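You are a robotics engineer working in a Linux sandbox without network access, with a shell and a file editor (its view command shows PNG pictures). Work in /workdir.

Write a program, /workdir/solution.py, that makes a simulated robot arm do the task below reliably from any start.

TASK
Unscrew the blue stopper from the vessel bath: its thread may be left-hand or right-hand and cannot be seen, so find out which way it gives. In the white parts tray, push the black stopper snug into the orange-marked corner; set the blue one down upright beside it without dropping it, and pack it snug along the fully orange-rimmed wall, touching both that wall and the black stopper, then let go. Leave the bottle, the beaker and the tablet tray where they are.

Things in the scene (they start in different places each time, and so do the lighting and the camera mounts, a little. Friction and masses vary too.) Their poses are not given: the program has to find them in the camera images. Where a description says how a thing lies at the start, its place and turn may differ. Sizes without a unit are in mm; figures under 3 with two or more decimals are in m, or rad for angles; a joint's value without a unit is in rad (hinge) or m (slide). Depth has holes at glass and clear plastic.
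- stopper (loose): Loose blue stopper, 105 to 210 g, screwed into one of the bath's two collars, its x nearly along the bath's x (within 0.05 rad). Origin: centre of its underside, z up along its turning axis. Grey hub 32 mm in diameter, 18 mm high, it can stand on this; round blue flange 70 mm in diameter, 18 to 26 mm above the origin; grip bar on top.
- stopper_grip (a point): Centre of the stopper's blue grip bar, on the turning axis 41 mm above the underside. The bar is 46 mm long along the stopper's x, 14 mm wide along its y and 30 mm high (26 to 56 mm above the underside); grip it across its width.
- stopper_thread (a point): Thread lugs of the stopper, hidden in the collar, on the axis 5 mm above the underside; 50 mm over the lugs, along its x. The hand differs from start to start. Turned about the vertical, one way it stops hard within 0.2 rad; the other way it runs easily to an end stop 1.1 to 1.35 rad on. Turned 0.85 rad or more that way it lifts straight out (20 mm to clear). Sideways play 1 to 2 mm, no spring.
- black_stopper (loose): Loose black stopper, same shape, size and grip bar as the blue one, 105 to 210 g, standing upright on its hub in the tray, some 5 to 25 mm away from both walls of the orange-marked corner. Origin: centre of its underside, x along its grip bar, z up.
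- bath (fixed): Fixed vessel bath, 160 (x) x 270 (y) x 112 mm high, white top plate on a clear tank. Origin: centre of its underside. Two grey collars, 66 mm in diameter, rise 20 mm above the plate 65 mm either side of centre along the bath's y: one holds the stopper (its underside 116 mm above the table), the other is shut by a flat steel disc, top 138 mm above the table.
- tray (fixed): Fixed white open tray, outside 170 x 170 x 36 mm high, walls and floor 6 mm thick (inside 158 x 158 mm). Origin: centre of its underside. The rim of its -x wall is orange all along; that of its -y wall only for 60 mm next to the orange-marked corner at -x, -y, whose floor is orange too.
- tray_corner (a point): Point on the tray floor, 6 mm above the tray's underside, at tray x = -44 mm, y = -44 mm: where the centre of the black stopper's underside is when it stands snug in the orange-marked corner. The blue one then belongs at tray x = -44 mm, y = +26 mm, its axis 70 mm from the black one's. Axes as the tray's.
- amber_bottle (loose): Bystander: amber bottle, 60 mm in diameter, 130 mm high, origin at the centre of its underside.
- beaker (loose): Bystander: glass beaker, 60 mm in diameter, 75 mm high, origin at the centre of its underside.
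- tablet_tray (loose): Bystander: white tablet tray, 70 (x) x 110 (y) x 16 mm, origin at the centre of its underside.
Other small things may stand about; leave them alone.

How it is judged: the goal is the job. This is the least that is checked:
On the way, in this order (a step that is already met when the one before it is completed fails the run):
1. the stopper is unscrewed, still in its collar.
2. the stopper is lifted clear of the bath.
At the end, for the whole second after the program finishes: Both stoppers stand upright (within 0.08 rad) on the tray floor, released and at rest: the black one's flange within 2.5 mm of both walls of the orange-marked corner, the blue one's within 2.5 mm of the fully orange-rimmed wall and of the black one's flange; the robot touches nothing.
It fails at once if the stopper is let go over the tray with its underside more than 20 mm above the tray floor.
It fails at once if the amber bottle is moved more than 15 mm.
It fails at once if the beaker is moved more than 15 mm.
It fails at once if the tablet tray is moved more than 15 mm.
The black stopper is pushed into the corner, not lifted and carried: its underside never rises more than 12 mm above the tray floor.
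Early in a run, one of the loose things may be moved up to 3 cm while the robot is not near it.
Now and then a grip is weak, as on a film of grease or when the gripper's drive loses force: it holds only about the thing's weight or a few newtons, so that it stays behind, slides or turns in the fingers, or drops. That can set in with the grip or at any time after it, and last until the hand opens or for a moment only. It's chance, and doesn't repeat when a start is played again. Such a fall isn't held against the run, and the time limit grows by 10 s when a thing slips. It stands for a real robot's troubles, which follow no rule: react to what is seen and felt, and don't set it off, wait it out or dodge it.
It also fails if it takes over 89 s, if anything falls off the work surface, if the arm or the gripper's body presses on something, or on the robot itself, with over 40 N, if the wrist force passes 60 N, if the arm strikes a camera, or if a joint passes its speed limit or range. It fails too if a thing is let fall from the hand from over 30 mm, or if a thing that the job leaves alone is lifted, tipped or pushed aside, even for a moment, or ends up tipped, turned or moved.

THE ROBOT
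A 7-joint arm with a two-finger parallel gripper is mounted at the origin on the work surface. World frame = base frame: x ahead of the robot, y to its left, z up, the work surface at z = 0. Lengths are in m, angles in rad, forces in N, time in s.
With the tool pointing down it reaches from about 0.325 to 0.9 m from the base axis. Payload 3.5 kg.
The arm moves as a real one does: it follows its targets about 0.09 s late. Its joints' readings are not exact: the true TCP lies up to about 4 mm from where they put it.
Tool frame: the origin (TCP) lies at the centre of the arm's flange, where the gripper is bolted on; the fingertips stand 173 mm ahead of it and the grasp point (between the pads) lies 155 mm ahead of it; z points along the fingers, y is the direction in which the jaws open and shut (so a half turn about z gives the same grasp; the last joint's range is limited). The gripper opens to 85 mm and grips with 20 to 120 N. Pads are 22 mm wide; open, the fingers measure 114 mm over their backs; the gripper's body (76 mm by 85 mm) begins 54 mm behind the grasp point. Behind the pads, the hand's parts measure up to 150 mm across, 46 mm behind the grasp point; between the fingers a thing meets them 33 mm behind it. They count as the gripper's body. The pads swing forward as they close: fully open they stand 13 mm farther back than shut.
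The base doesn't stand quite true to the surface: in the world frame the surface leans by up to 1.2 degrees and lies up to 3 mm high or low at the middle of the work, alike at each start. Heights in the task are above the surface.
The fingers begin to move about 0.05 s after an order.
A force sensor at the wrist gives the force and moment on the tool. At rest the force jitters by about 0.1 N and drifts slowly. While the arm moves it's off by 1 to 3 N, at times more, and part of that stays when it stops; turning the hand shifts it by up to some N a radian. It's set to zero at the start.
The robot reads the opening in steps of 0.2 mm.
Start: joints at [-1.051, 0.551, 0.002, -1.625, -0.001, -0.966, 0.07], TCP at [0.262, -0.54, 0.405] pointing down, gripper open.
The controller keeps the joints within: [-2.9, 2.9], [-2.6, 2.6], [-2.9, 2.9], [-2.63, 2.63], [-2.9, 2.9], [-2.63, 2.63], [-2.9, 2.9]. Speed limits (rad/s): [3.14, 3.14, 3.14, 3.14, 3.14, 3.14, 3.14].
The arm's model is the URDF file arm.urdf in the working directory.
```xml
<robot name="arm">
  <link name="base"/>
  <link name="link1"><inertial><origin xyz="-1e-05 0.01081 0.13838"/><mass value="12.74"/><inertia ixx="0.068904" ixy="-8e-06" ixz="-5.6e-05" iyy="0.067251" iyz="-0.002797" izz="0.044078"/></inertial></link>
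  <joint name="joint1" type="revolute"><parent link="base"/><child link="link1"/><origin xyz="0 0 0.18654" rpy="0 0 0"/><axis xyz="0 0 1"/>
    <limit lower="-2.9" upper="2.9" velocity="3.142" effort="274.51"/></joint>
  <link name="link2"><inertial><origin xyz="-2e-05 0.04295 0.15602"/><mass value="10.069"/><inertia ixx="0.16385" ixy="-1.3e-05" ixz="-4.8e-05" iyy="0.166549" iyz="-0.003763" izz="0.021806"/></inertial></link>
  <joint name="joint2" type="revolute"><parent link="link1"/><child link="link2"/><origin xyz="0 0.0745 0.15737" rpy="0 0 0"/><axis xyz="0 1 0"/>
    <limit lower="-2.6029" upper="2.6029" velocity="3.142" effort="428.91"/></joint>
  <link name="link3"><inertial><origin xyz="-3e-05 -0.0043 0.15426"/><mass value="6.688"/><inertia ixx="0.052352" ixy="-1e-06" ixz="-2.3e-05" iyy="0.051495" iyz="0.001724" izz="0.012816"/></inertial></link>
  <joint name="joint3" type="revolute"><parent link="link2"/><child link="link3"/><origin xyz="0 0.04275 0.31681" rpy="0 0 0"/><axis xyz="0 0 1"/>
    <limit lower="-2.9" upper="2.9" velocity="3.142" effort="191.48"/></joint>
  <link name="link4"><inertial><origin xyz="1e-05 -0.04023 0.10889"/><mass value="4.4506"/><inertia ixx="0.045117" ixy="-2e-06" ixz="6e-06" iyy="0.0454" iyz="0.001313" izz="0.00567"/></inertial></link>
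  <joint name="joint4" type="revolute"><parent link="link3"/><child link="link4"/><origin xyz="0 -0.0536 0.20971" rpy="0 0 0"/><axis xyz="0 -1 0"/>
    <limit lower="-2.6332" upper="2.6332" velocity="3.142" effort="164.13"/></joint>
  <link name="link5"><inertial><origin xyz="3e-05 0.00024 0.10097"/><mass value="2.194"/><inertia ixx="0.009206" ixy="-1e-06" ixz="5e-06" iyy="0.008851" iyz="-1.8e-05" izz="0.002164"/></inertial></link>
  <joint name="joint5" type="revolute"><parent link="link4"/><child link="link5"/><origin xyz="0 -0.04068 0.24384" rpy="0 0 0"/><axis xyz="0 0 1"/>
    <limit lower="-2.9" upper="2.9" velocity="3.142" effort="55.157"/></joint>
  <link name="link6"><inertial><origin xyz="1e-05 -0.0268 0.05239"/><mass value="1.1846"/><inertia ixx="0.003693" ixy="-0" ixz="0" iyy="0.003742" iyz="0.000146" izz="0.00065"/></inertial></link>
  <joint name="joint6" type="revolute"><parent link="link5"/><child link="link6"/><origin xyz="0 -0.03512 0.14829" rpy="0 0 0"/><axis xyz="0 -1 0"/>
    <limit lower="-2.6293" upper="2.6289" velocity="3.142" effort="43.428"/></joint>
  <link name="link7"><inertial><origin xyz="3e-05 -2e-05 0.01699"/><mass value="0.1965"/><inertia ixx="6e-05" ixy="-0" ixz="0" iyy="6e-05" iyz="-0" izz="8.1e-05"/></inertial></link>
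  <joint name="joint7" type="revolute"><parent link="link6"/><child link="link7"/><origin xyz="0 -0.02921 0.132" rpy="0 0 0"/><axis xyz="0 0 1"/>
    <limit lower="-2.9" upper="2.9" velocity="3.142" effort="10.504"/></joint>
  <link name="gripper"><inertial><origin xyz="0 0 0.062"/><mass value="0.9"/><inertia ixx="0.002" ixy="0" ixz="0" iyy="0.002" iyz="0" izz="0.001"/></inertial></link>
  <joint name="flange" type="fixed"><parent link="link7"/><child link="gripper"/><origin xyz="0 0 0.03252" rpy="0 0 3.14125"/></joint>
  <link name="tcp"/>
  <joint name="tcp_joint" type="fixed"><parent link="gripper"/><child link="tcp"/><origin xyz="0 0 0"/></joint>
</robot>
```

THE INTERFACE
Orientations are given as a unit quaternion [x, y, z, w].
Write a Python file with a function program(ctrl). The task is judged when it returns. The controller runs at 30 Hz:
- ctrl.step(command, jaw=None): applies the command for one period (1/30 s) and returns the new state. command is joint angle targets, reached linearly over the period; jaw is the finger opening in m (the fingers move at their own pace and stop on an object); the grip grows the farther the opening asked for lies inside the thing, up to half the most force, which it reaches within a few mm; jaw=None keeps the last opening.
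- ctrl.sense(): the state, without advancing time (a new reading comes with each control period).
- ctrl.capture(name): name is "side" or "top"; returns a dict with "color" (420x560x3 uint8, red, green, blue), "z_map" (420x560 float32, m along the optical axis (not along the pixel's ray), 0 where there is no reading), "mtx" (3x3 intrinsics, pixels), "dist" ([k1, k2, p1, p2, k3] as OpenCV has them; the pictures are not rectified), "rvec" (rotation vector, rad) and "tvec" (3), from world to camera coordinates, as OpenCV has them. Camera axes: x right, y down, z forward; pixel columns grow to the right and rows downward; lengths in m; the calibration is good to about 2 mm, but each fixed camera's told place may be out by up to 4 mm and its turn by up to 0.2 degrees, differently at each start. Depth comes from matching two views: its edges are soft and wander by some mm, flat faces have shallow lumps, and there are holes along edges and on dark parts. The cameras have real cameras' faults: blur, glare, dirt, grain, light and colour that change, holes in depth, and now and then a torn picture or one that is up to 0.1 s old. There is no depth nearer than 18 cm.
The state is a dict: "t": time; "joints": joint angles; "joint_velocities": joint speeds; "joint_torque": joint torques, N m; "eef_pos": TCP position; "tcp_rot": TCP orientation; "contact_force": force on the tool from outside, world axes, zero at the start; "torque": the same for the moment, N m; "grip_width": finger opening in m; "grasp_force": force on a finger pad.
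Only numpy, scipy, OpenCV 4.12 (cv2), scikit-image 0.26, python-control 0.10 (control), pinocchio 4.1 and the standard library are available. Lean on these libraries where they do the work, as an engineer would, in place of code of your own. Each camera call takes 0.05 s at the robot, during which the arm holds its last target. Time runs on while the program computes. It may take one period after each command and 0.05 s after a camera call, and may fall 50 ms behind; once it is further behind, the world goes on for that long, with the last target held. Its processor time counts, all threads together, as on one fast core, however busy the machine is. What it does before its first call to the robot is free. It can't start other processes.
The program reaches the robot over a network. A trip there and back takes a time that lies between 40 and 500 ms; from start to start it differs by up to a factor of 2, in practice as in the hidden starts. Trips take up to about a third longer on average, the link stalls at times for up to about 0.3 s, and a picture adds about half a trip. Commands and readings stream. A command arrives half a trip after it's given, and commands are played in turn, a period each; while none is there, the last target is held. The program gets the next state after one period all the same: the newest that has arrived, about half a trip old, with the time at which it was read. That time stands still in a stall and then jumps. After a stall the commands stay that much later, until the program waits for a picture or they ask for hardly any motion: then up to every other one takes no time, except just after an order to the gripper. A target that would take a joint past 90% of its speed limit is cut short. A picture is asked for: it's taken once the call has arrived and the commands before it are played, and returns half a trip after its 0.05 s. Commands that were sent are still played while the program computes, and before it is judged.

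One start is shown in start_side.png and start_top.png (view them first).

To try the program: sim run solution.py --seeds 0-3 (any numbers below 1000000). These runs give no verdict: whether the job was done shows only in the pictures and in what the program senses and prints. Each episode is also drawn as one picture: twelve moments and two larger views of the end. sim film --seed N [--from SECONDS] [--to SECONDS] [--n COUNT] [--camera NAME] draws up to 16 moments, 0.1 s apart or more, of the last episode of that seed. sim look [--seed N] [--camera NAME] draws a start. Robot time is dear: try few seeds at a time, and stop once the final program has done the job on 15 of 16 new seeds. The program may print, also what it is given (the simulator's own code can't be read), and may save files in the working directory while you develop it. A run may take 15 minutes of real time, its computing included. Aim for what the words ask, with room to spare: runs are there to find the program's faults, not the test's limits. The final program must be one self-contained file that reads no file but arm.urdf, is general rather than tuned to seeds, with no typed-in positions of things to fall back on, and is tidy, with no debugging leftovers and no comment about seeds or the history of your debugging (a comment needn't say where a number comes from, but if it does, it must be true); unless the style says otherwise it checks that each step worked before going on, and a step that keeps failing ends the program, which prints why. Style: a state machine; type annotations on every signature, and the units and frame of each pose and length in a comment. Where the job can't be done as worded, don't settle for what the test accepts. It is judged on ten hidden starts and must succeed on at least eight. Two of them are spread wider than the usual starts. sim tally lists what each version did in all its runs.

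View /workdir/start_side.png

View /workdir/start_top.png

```bash
cd /workdir; ls -la; sim --help; sim run --help; sim look --help; sim film --help; nproc; python3 --version
```

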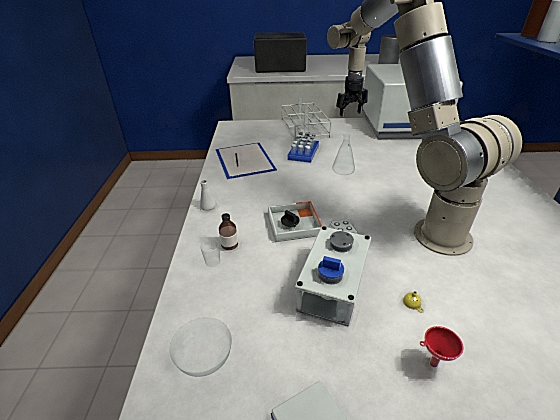

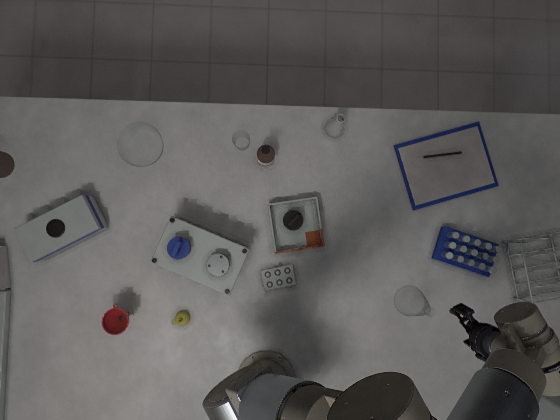

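```text
total 640
drwxr-xr-x  3 agent agent   4096 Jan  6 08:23 .
drwxr-xr-x 23 root  root    4096 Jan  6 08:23 ..
-rw-r--r--  1 agent agent   3485 Jan  1  1970 arm.urdf
drwxr-xr-x  2 agent agent   4096 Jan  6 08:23 pics
-rw-r--r--  1 agent agent 366989 Jan  1  1970 start_side.png
-rw-r--r--  1 agent agent 268153 Jan  1  1970 start_top.png
usage: sim [-h] {run,look,film,tally} ...

positional arguments:
  {run,look,film,tally}

options:
  -h, --help            show this help message and exit
usage: sim run [-h] [--seeds SEEDS] [--film] program

positional arguments:
  program

options:
  -h, --help     show this help message and exit
  --seeds SEEDS
  --film
usage: sim look [-h] [--seed SEED] [--camera CAMERA]

options:
  -h, --help       show this help message and exit
  --seed SEED
  --camera CAMERA
usage: sim film [-h] [--seed SEED] [--from START] [--to STOP] [--n N]
                [--camera CAMERA]

options:
  -h, --help       show this help message and exit
  --seed SEED
  --from START
  --to STOP
  --n N
  --camera CAMERA
4
Python 3.13.15
```

```bash
cd /workdir; mkdir -p data; cat > cap.py <<'E'
import numpy as np, time, pickle, os
def program(ctrl):
    s=ctrl.sense(); print(s)
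    out={'s':s,'top':[],'side':[]}
    for i in range(4):
        for n in ('top','side'):
            c=ctrl.capture(n); out[n].append(c); print(n,ctrl.sense()['t'])
    k=len(os.listdir('data'))
    pickle.dump(out,open(f'data/c_{time.time():.3f}_{os.getpid()}.pkl','wb'))
    print({k:v for k,v in out['top'][0].items() if k not in('color','z_map')})
    print({k:v for k,v in out['side'][0].items() if k not in('color','z_map')})
E
time sim run cap.py --seeds 0-1; ls data pics; sim tally
```

```text
seed 0: ran (2.52 s)
  peaks (forces smoothed over 0.04 s; joint_speed as a share of its limit): {'wrist_N': 0.15, 'joint_speed': 0.0}
  printed:
    {'t': 0.0, 'joints': array([-1.05098748e+00,  5.51418124e-01,  3.34957251e-03, -1.63003772e+00,
            1.41034580e-04, -9.65617965e-01,  7.03105607e-02]), 'joint_velocities': array([-3.33743466e-03, -3.06230319e-04, -2.35186016e-03,  2.27131980e-04,
            4.84553545e-05,  1.01861727e-03,  1.61781732e-04]), 'joint_torque': array([-8.71565886e-01, -6.92477768e+01, -5.97578131e+00,  1.71205227e+01,
           -1.27416365e+00, -7.15948642e-02,  4.31329725e-03]), 'eef_pos': array([ 0.26186886, -0.53757755,  0.40273818]), 'tcp_rot': array([ 0.84773641, -0.53040984, -0.00197878, -0.00211264]), 'contact_force': array([0., 0., 0.]), 'torque': array([-0.0015593 , -0.00100861, -0.00234543]), 'grasp_force': 0.0, 'grip_width': 0.085488}
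    top 0.1167
    side 0.2667
    top 0.45
    side 0.5917
    top 0.7167
    side 0.9
    top 1.0417
    side 1.1833
    {'mtx': array([[360.6575,   0.    , 279.5   ],
           [  0.    , 360.6575, 209.5   ],
           [  0.    ,   0.    ,   1.    ]]), 'dist': array([-0.,  0.,  0.,  0.,  0.]), 'rvec': array([ 2.17107824, -2.1845556 ,  0.07881299]), 'tvec': array([-0.02227676,  0.59532614,  1.20518769])}
    {'mtx': array([[342.5275 ,   0.     , 281.66125],
           [  0.     , 342.1425 , 211.5825 ],
           [  0.     ,   0.     ,   1.     ]]), 'dist': array([-0.05175,  0.06278,  0.00049,  0.00097, -0.02126]), 'rvec': array([ 0.04385635, -2.79446545,  1.41983494]), 'tvec': array([0.58893214, 0.11771419, 1.1782795 ])}
seed 1: ran (2.35 s)
  peaks (forces smoothed over 0.04 s; joint_speed as a share of its limit): {'wrist_N': 0.15, 'joint_speed': 0.0}
  printed:
    {'t': 0.0, 'joints': array([-1.05098088e+00,  5.51424179e-01,  3.34035896e-03, -1.63004430e+00,
            1.42900875e-04, -9.65600490e-01,  7.02975022e-02]), 'joint_velocities': array([-3.19280750e-03,  6.10708720e-05, -4.64918022e-04,  1.08273914e-03,
            1.72604279e-04,  2.67889424e-04,  4.45132690e-04]), 'joint_torque': array([-8.70944319e-01, -6.92431518e+01, -5.97355788e+00,  1.71260283e+01,
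           -1.27004372e+00, -6.98185234e-02,  4.24088150e-03]), 'eef_pos': array([ 0.2618685 , -0.53757733,  0.40273311]), 'tcp_rot': array([ 0.84773926, -0.5304053 , -0.00197741, -0.00211008]), 'contact_force': array([0., 0., 0.]), 'torque': array([ 0.00231449, -0.00529545,  0.00156671]), 'grasp_force': 0.0, 'grip_width': 0.085488}
    top 0.1083
    side 0.2333
    top 0.3667
    side 0.5
    top 0.6333
    side 0.7583
    top 0.8917
    side 1.025
    {'mtx': array([[360.6575,   0.    , 279.5   ],
           [  0.    , 360.6575, 209.5   ],
           [  0.    ,   0.    ,   1.    ]]), 'dist': array([-0.,  0.,  0.,  0.,  0.]), 'rvec': array([ 2.14896837, -2.19375615,  0.08606894]), 'tvec': array([-0.00134918,  0.59385791,  1.22317931])}
    {'mtx': array([[342.5275 ,   0.     , 281.66125],
           [  0.     , 342.1425 , 211.5825 ],
           [  0.     ,   0.     ,   1.     ]]), 'dist': array([-0.05175,  0.06278,  0.00049,  0.00097, -0.02126]), 'rvec': array([-0.02007594, -2.78587133,  1.39917223]), 'tvec': array([0.58951154, 0.08392802, 1.20106815])}
2 run
data:
c_1799223882.607_932.pkl
c_1799223882.881_931.pkl

pics:
version 1, cap.py: 2 runs, on seeds 0-1; peak wrist force 0 N, highest fall 0 mm, largest shift of a thing to be left alone 0 mm
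The program as it stands hasn't run.

real	0m16.406s
user	0m0.025s
sys	0m0.012s
```

```bash
cd /workdir; sim run cap.py --seeds 2-11 | grep -E "^seed|top 0|side 1" | head -60; ls data pics; sim look --seed 3; ls pics
```

```text
seed 2: ran (2.72 s)
    top 0.225
    top 0.5667
    top 0.9
    side 1.0583
    side 1.3833
seed 3: ran (2.22 s)
    top 0.0833
    top 0.325
    top 0.5583
    top 0.775
seed 4: ran (2.28 s)
    top 0.1
    top 0.3417
    top 0.5917
    top 0.8417
seed 5: ran (2.53 s)
    top 0.1
    top 0.5833
    top 0.825
    side 1.2
seed 6: ran (2.28 s)
    top 0.1
    top 0.375
    top 0.6083
    top 0.85
seed 7: ran (2.28 s)
    top 0.0917
    top 0.3417
    top 0.5833
    top 0.8333
seed 8: ran (2.56 s)
    top 0.125
    top 0.4333
    top 0.75
    side 1.225
seed 9: ran (2.25 s)
    top 0.1
    top 0.3417
    top 0.5667
    top 0.8167
seed 10: ran (2.49 s)
    top 0.1083
    top 0.3833
    top 0.65
    top 0.9083
    side 1.1667
seed 11: ran (2.67 s)
    top 0.1167
    top 0.4667
    top 0.8333
    side 1.325
data:
c_1799223882.607_932.pkl
c_1799223882.881_931.pkl
c_1799223909.529_2041.pkl
c_1799223909.728_2037.pkl
c_1799223910.163_2040.pkl
c_1799223910.265_2039.pkl
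c_1799223925.205_3995.pkl
c_1799223925.396_3992.pkl
c_1799223925.640_4001.pkl
c_1799223926.050_3998.pkl
c_1799223937.282_6048.pkl
c_1799223937.415_6051.pkl

pics:
picture: /workdir/pics/look_1.png
look_1.png
```

```bash
cd /workdir; cat > v.py <<'E'
import pickle,glob,cv2,numpy as np
fs=sorted(glob.glob('data/c_*'))
D=[pickle.load(open(f,'rb')) for f in fs]
for n in ('top','side'):
    ims=[d[n][0]['color'][100:380,80:480] if n=='top' else d[n][0]['color'][120:400,120:520] for d in D]
    im=np.vstack([np.hstack(ims[i:i+4]) for i in range(0,12,4)])
    cv2.imwrite(f'pics/all_{n}.png',im[...,::-1])
d=D[0]
rows=[]
for n in ('top','side'):
    c=d[n][0]
    R=cv2.Rodrigues(c['rvec'])[0]; print(-R.T@c['tvec'])
    v,u=np.mgrid[:420,:560]
    xy=cv2.undistortPoints(np.stack([u,v],-1).reshape(-1,1,2).astype(float),c['mtx'],c['dist']).reshape(420,560,2)
    P=(np.dstack([xy,np.ones((420,560))])*c['z_map'][...,None]-c['tvec'])@R
    h=cv2.applyColorMap(np.clip((P[...,2]+.02)/.2*255,0,255).astype(np.uint8),cv2.COLORMAP_TURBO);h[c['z_map']==0]=0
    sl=np.s_[130:330,130:400] if n=='top' else np.s_[160:360,180:450]
    rows.append(np.hstack([cv2.resize(x[sl],None,fx=3,fy=3,interpolation=cv2.INTER_NEAREST) for x in (c['color'][...,::-1],h)]))
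cv2.imwrite('pics/d.png',np.vstack(rows))
E
python3 v.py
```

View /workdir/pics/all_top.png

View /workdir/pics/all_side.png

View /workdir/pics/d.png

View /workdir/pics/look_1.png

```text
[ 0.49809706 -0.03392772  1.2482528 ]
[0.56918094 0.89848763 0.7859983 ]
```

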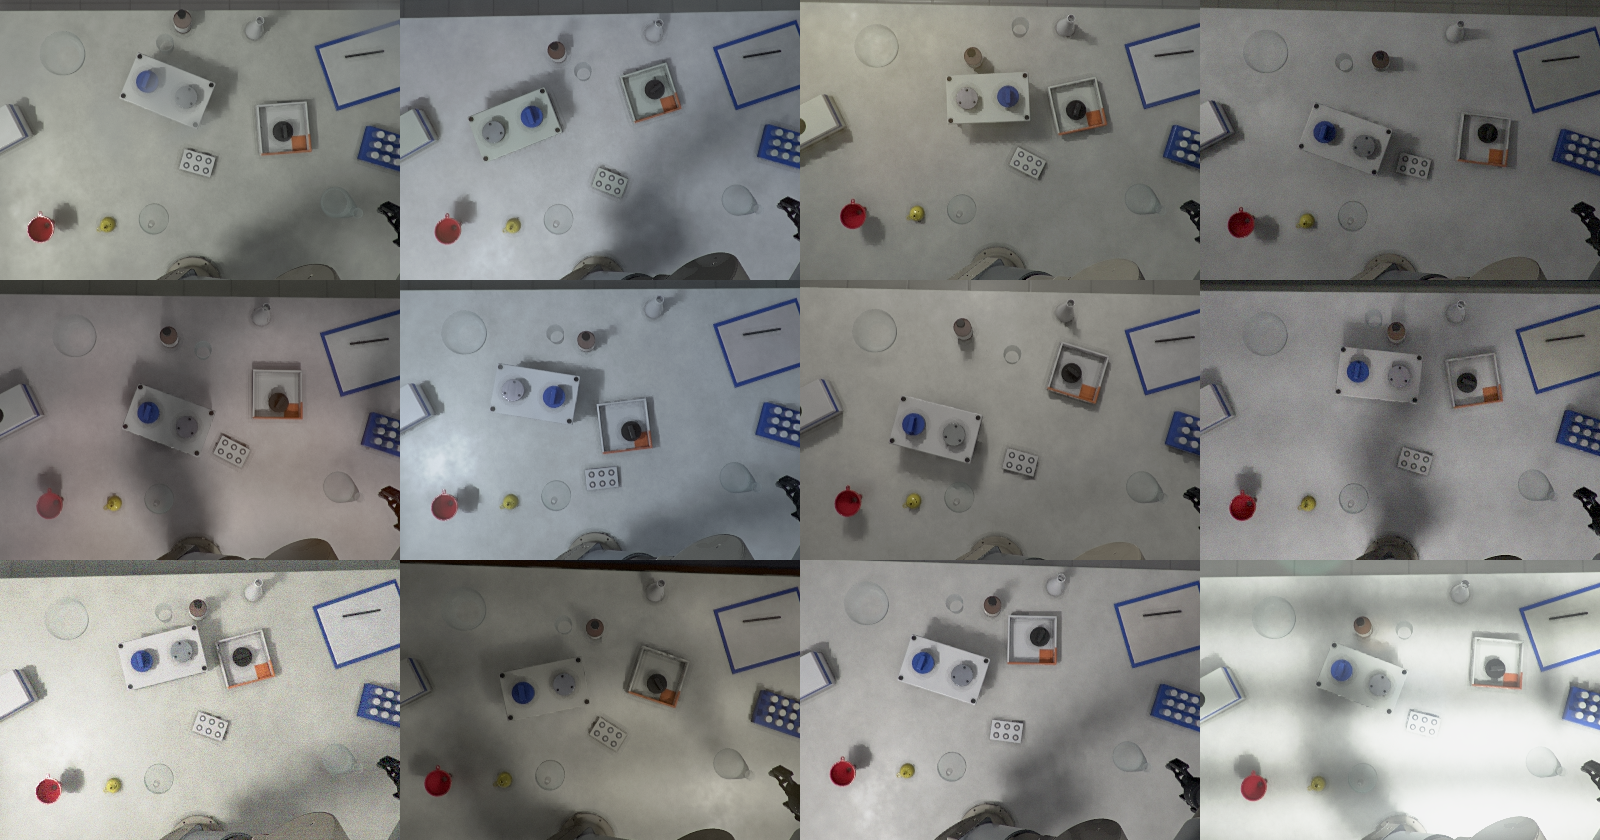

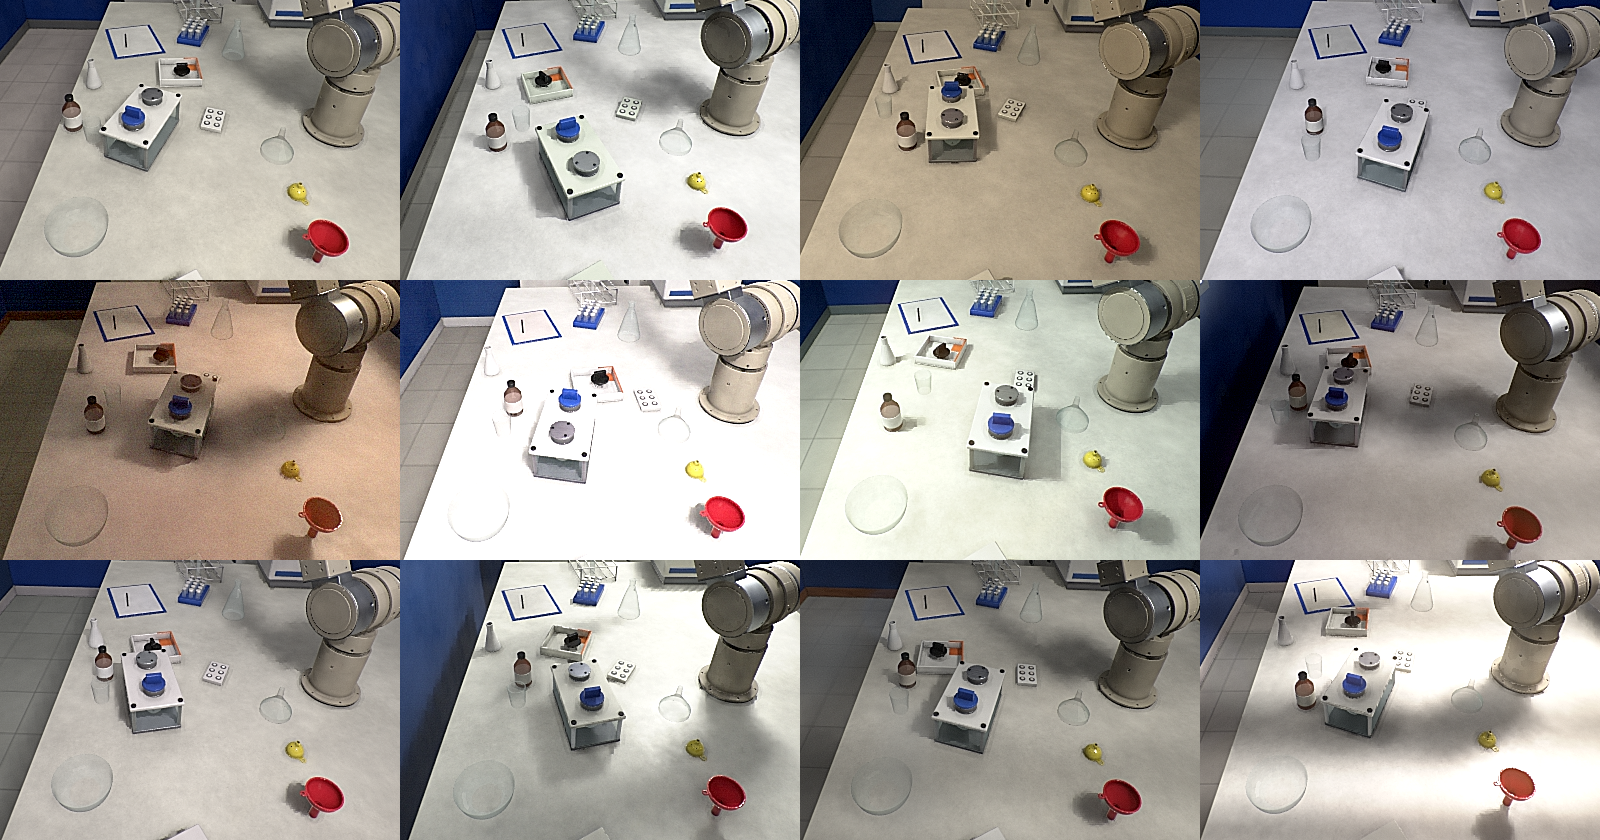

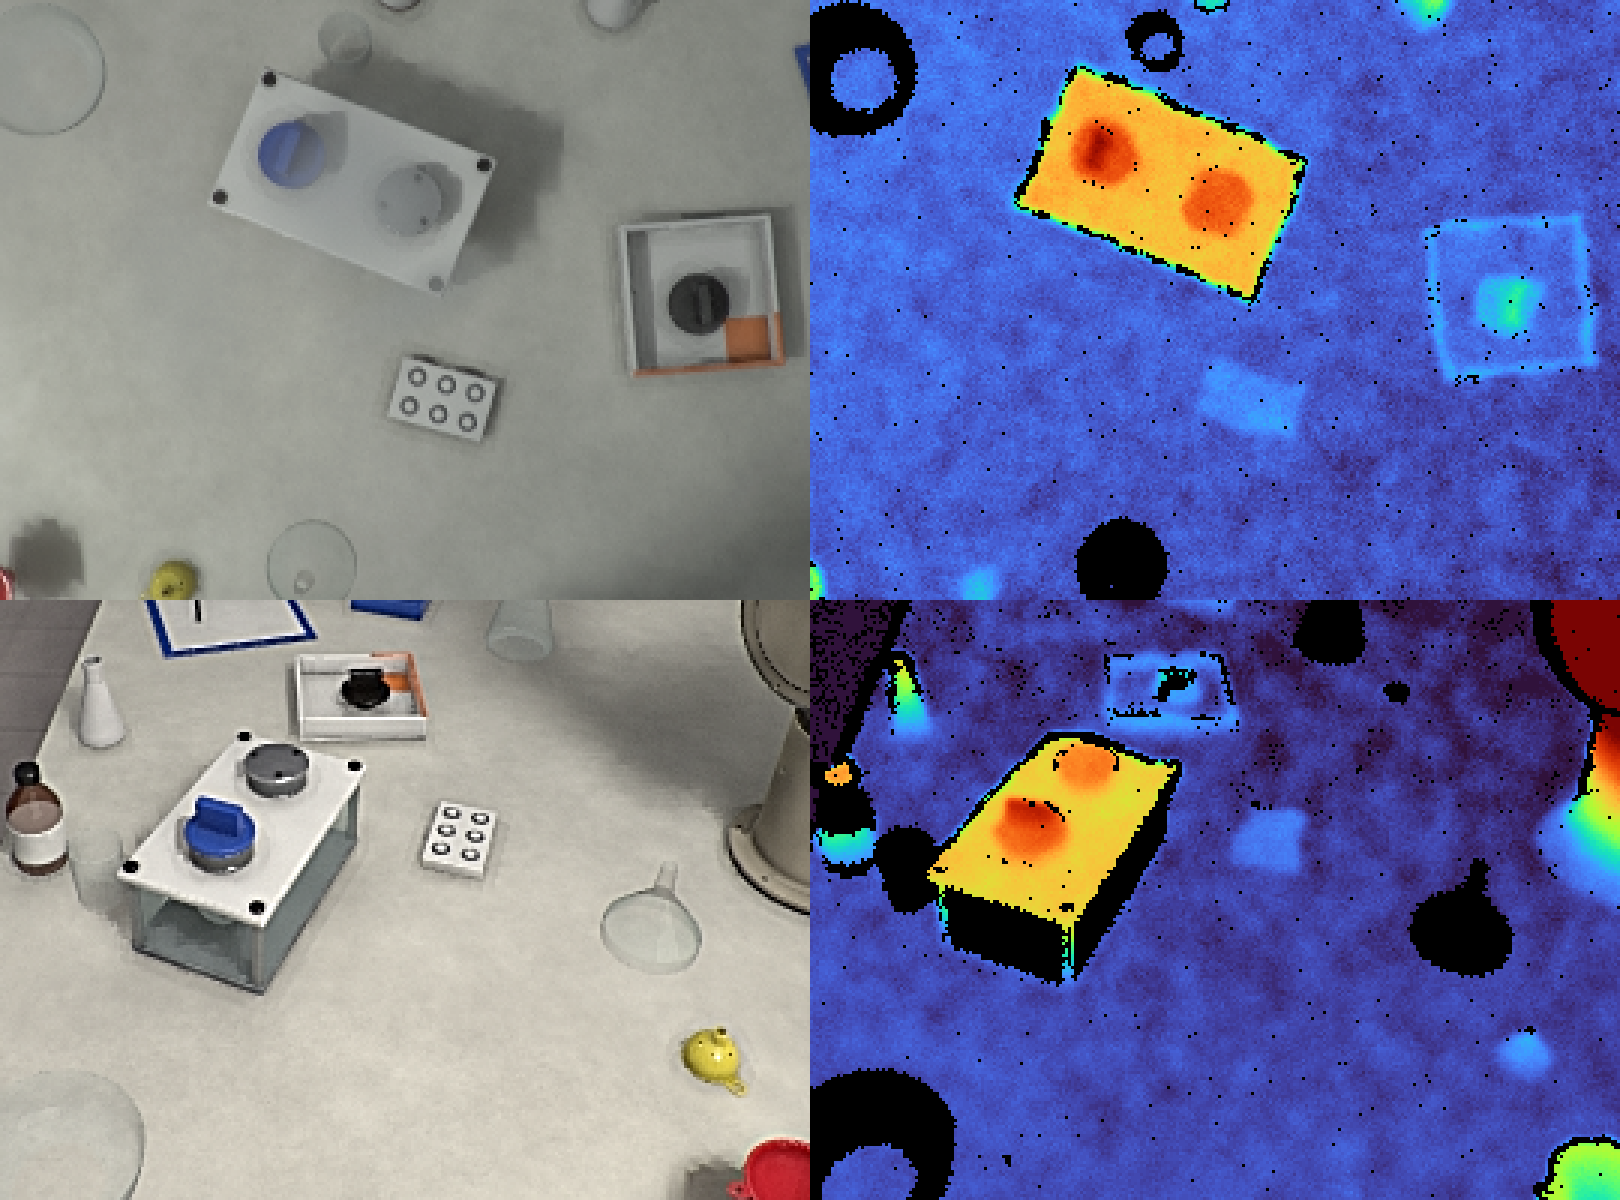

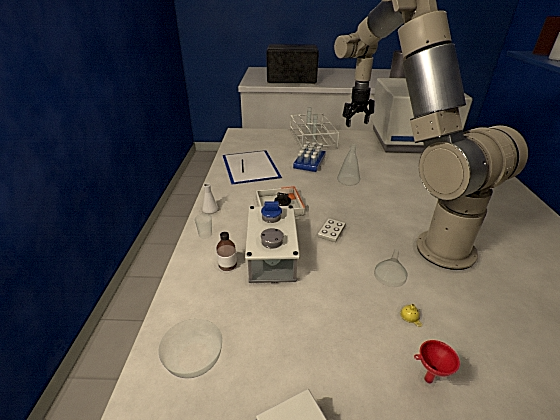

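```bash
cd /workdir; cat > v2.py <<'E'
import pickle,glob,cv2,numpy as np
fs=sorted(glob.glob('data/c_*'))
D=[pickle.load(open(f,'rb')) for f in fs]
def cloud(c,z):
    R=cv2.Rodrigues(c['rvec'])[0]
    v,u=np.mgrid[:420,:560]
    xy=cv2.undistortPoints(np.stack([u,v],-1).reshape(-1,1,2).astype(float),c['mtx'],c['dist']).reshape(420,560,2)
    return (np.dstack([xy,np.ones((420,560))])*z[...,None]-c['tvec'])@R
T=[];B=[]
tc=[(283,128),(252,92),(276,106),(284,140),(276,114),(225,145),(277,94),(274,100),(245,98),(257,115),(234,78),(296,100)]
bc=[(146,81),(131,116),(207,96),(124,131),(148,132),(153,116),(114,144),(158,91),(142,100),(123,132),(124,104),(141,110)]
for d,t,b in zip(D,tc,bc):
    for n in('top','side'):
        zs=np.array([c['z_map'] for c in d[n]]); z=zs.sum(0)/np.maximum((zs>0).sum(0),1)
        P=cloud(d[n][0],z)
        m=(z>0)&(P[...,0]>.25)&(P[...,0]<.8)&(abs(P[...,1])<.45)&(abs(P[...,2])<.025)
        p=P[m];A=np.c_[p[:,0]-.55,p[:,1],np.ones(len(p))];k=np.ones(len(p),bool)
        for i in range(5):
            w=np.linalg.lstsq(A[k],p[k,2],rcond=None)[0];r=p[:,2]-A@w;k=abs(r)<2.5*r[k].std()
        print(n,np.round(w*1000,1),round(r[k].std()*1000,1),end=' | ')
        if n=='top': H=P[...,2]-((P[...,0]-.55)*w[0]+P[...,1]*w[1]+w[2]);zz=z
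    print()
    col=np.mean([c['color'] for c in d['top']],0)
    for L,c,r,h0 in((T,t,33,0),(B,b,22,.1)):
        u,v=c[0]+80,c[1]+100
        cr=col[v-r:v+r,u-r:u+r];cr=np.clip(cr/np.percentile(cr,98)*255,0,255).astype(np.uint8)
        h=cv2.applyColorMap(np.clip((H[v-r:v+r,u-r:u+r]-h0)/.08*255,0,255).astype(np.uint8),cv2.COLORMAP_TURBO);h[zz[v-r:v+r,u-r:u+r]==0]=0
        L.append(np.hstack([cv2.resize(cr[...,::-1],(300,300),interpolation=cv2.INTER_CUBIC),cv2.resize(h,(300,300),interpolation=0)]))
for L,n in((T,'T'),(B,'B')): cv2.imwrite(f'pics/{n}.png',np.vstack([np.hstack(L[i:i+3]) for i in range(0,12,3)]))
E
python3 v2.py
```

View /workdir/pics/T.png

View /workdir/pics/B.png

```text
top [ 9.4 10.   0.8] 2.3 | side [ 5.2 10.3 -7.7] 1.9 | 
top [ 7.2 12.3  3.6] 2.4 | side [ 8.3  7.9 -6. ] 2.1 | 
top [ 9.1  7.4 -2.6] 2.3 | side [ 9.8  4.3 -4.2] 2.1 | 
top [11.6  7.8  0.2] 2.5 | side [11.  10.4 -7.3] 2.1 | 
top [ 8.3  8.  -1.7] 2.4 | side [ 7.9 10.6 -5. ] 2.0 | 
top [ 8.   9.3 -3.2] 2.3 | side [ 9.9 10.3 -5.2] 2.0 | 
top [11.6  8.  -8.8] 2.3 | side [10.4  7.7  4. ] 2.0 | 
top [10.   5.  -0.6] 2.3 | side [12.5  8.1  3.2] 1.9 | 
top [10.9  8.6  2.7] 2.4 | side [  7.9  12.1 -13.7] 1.9 | 
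top [ 9.   8.9 -3.1] 2.4 | side [ 6.1  6.3 -2.2] 2.0 | 
top [  8.9  11.5 -10.7] 2.4 | side [ 6.7 11.8  0. ] 2.0 | 
top [ 7.7  8.  -4.7] 2.4 | side [ 8.  10.8 -1.1] 2.1 |
```

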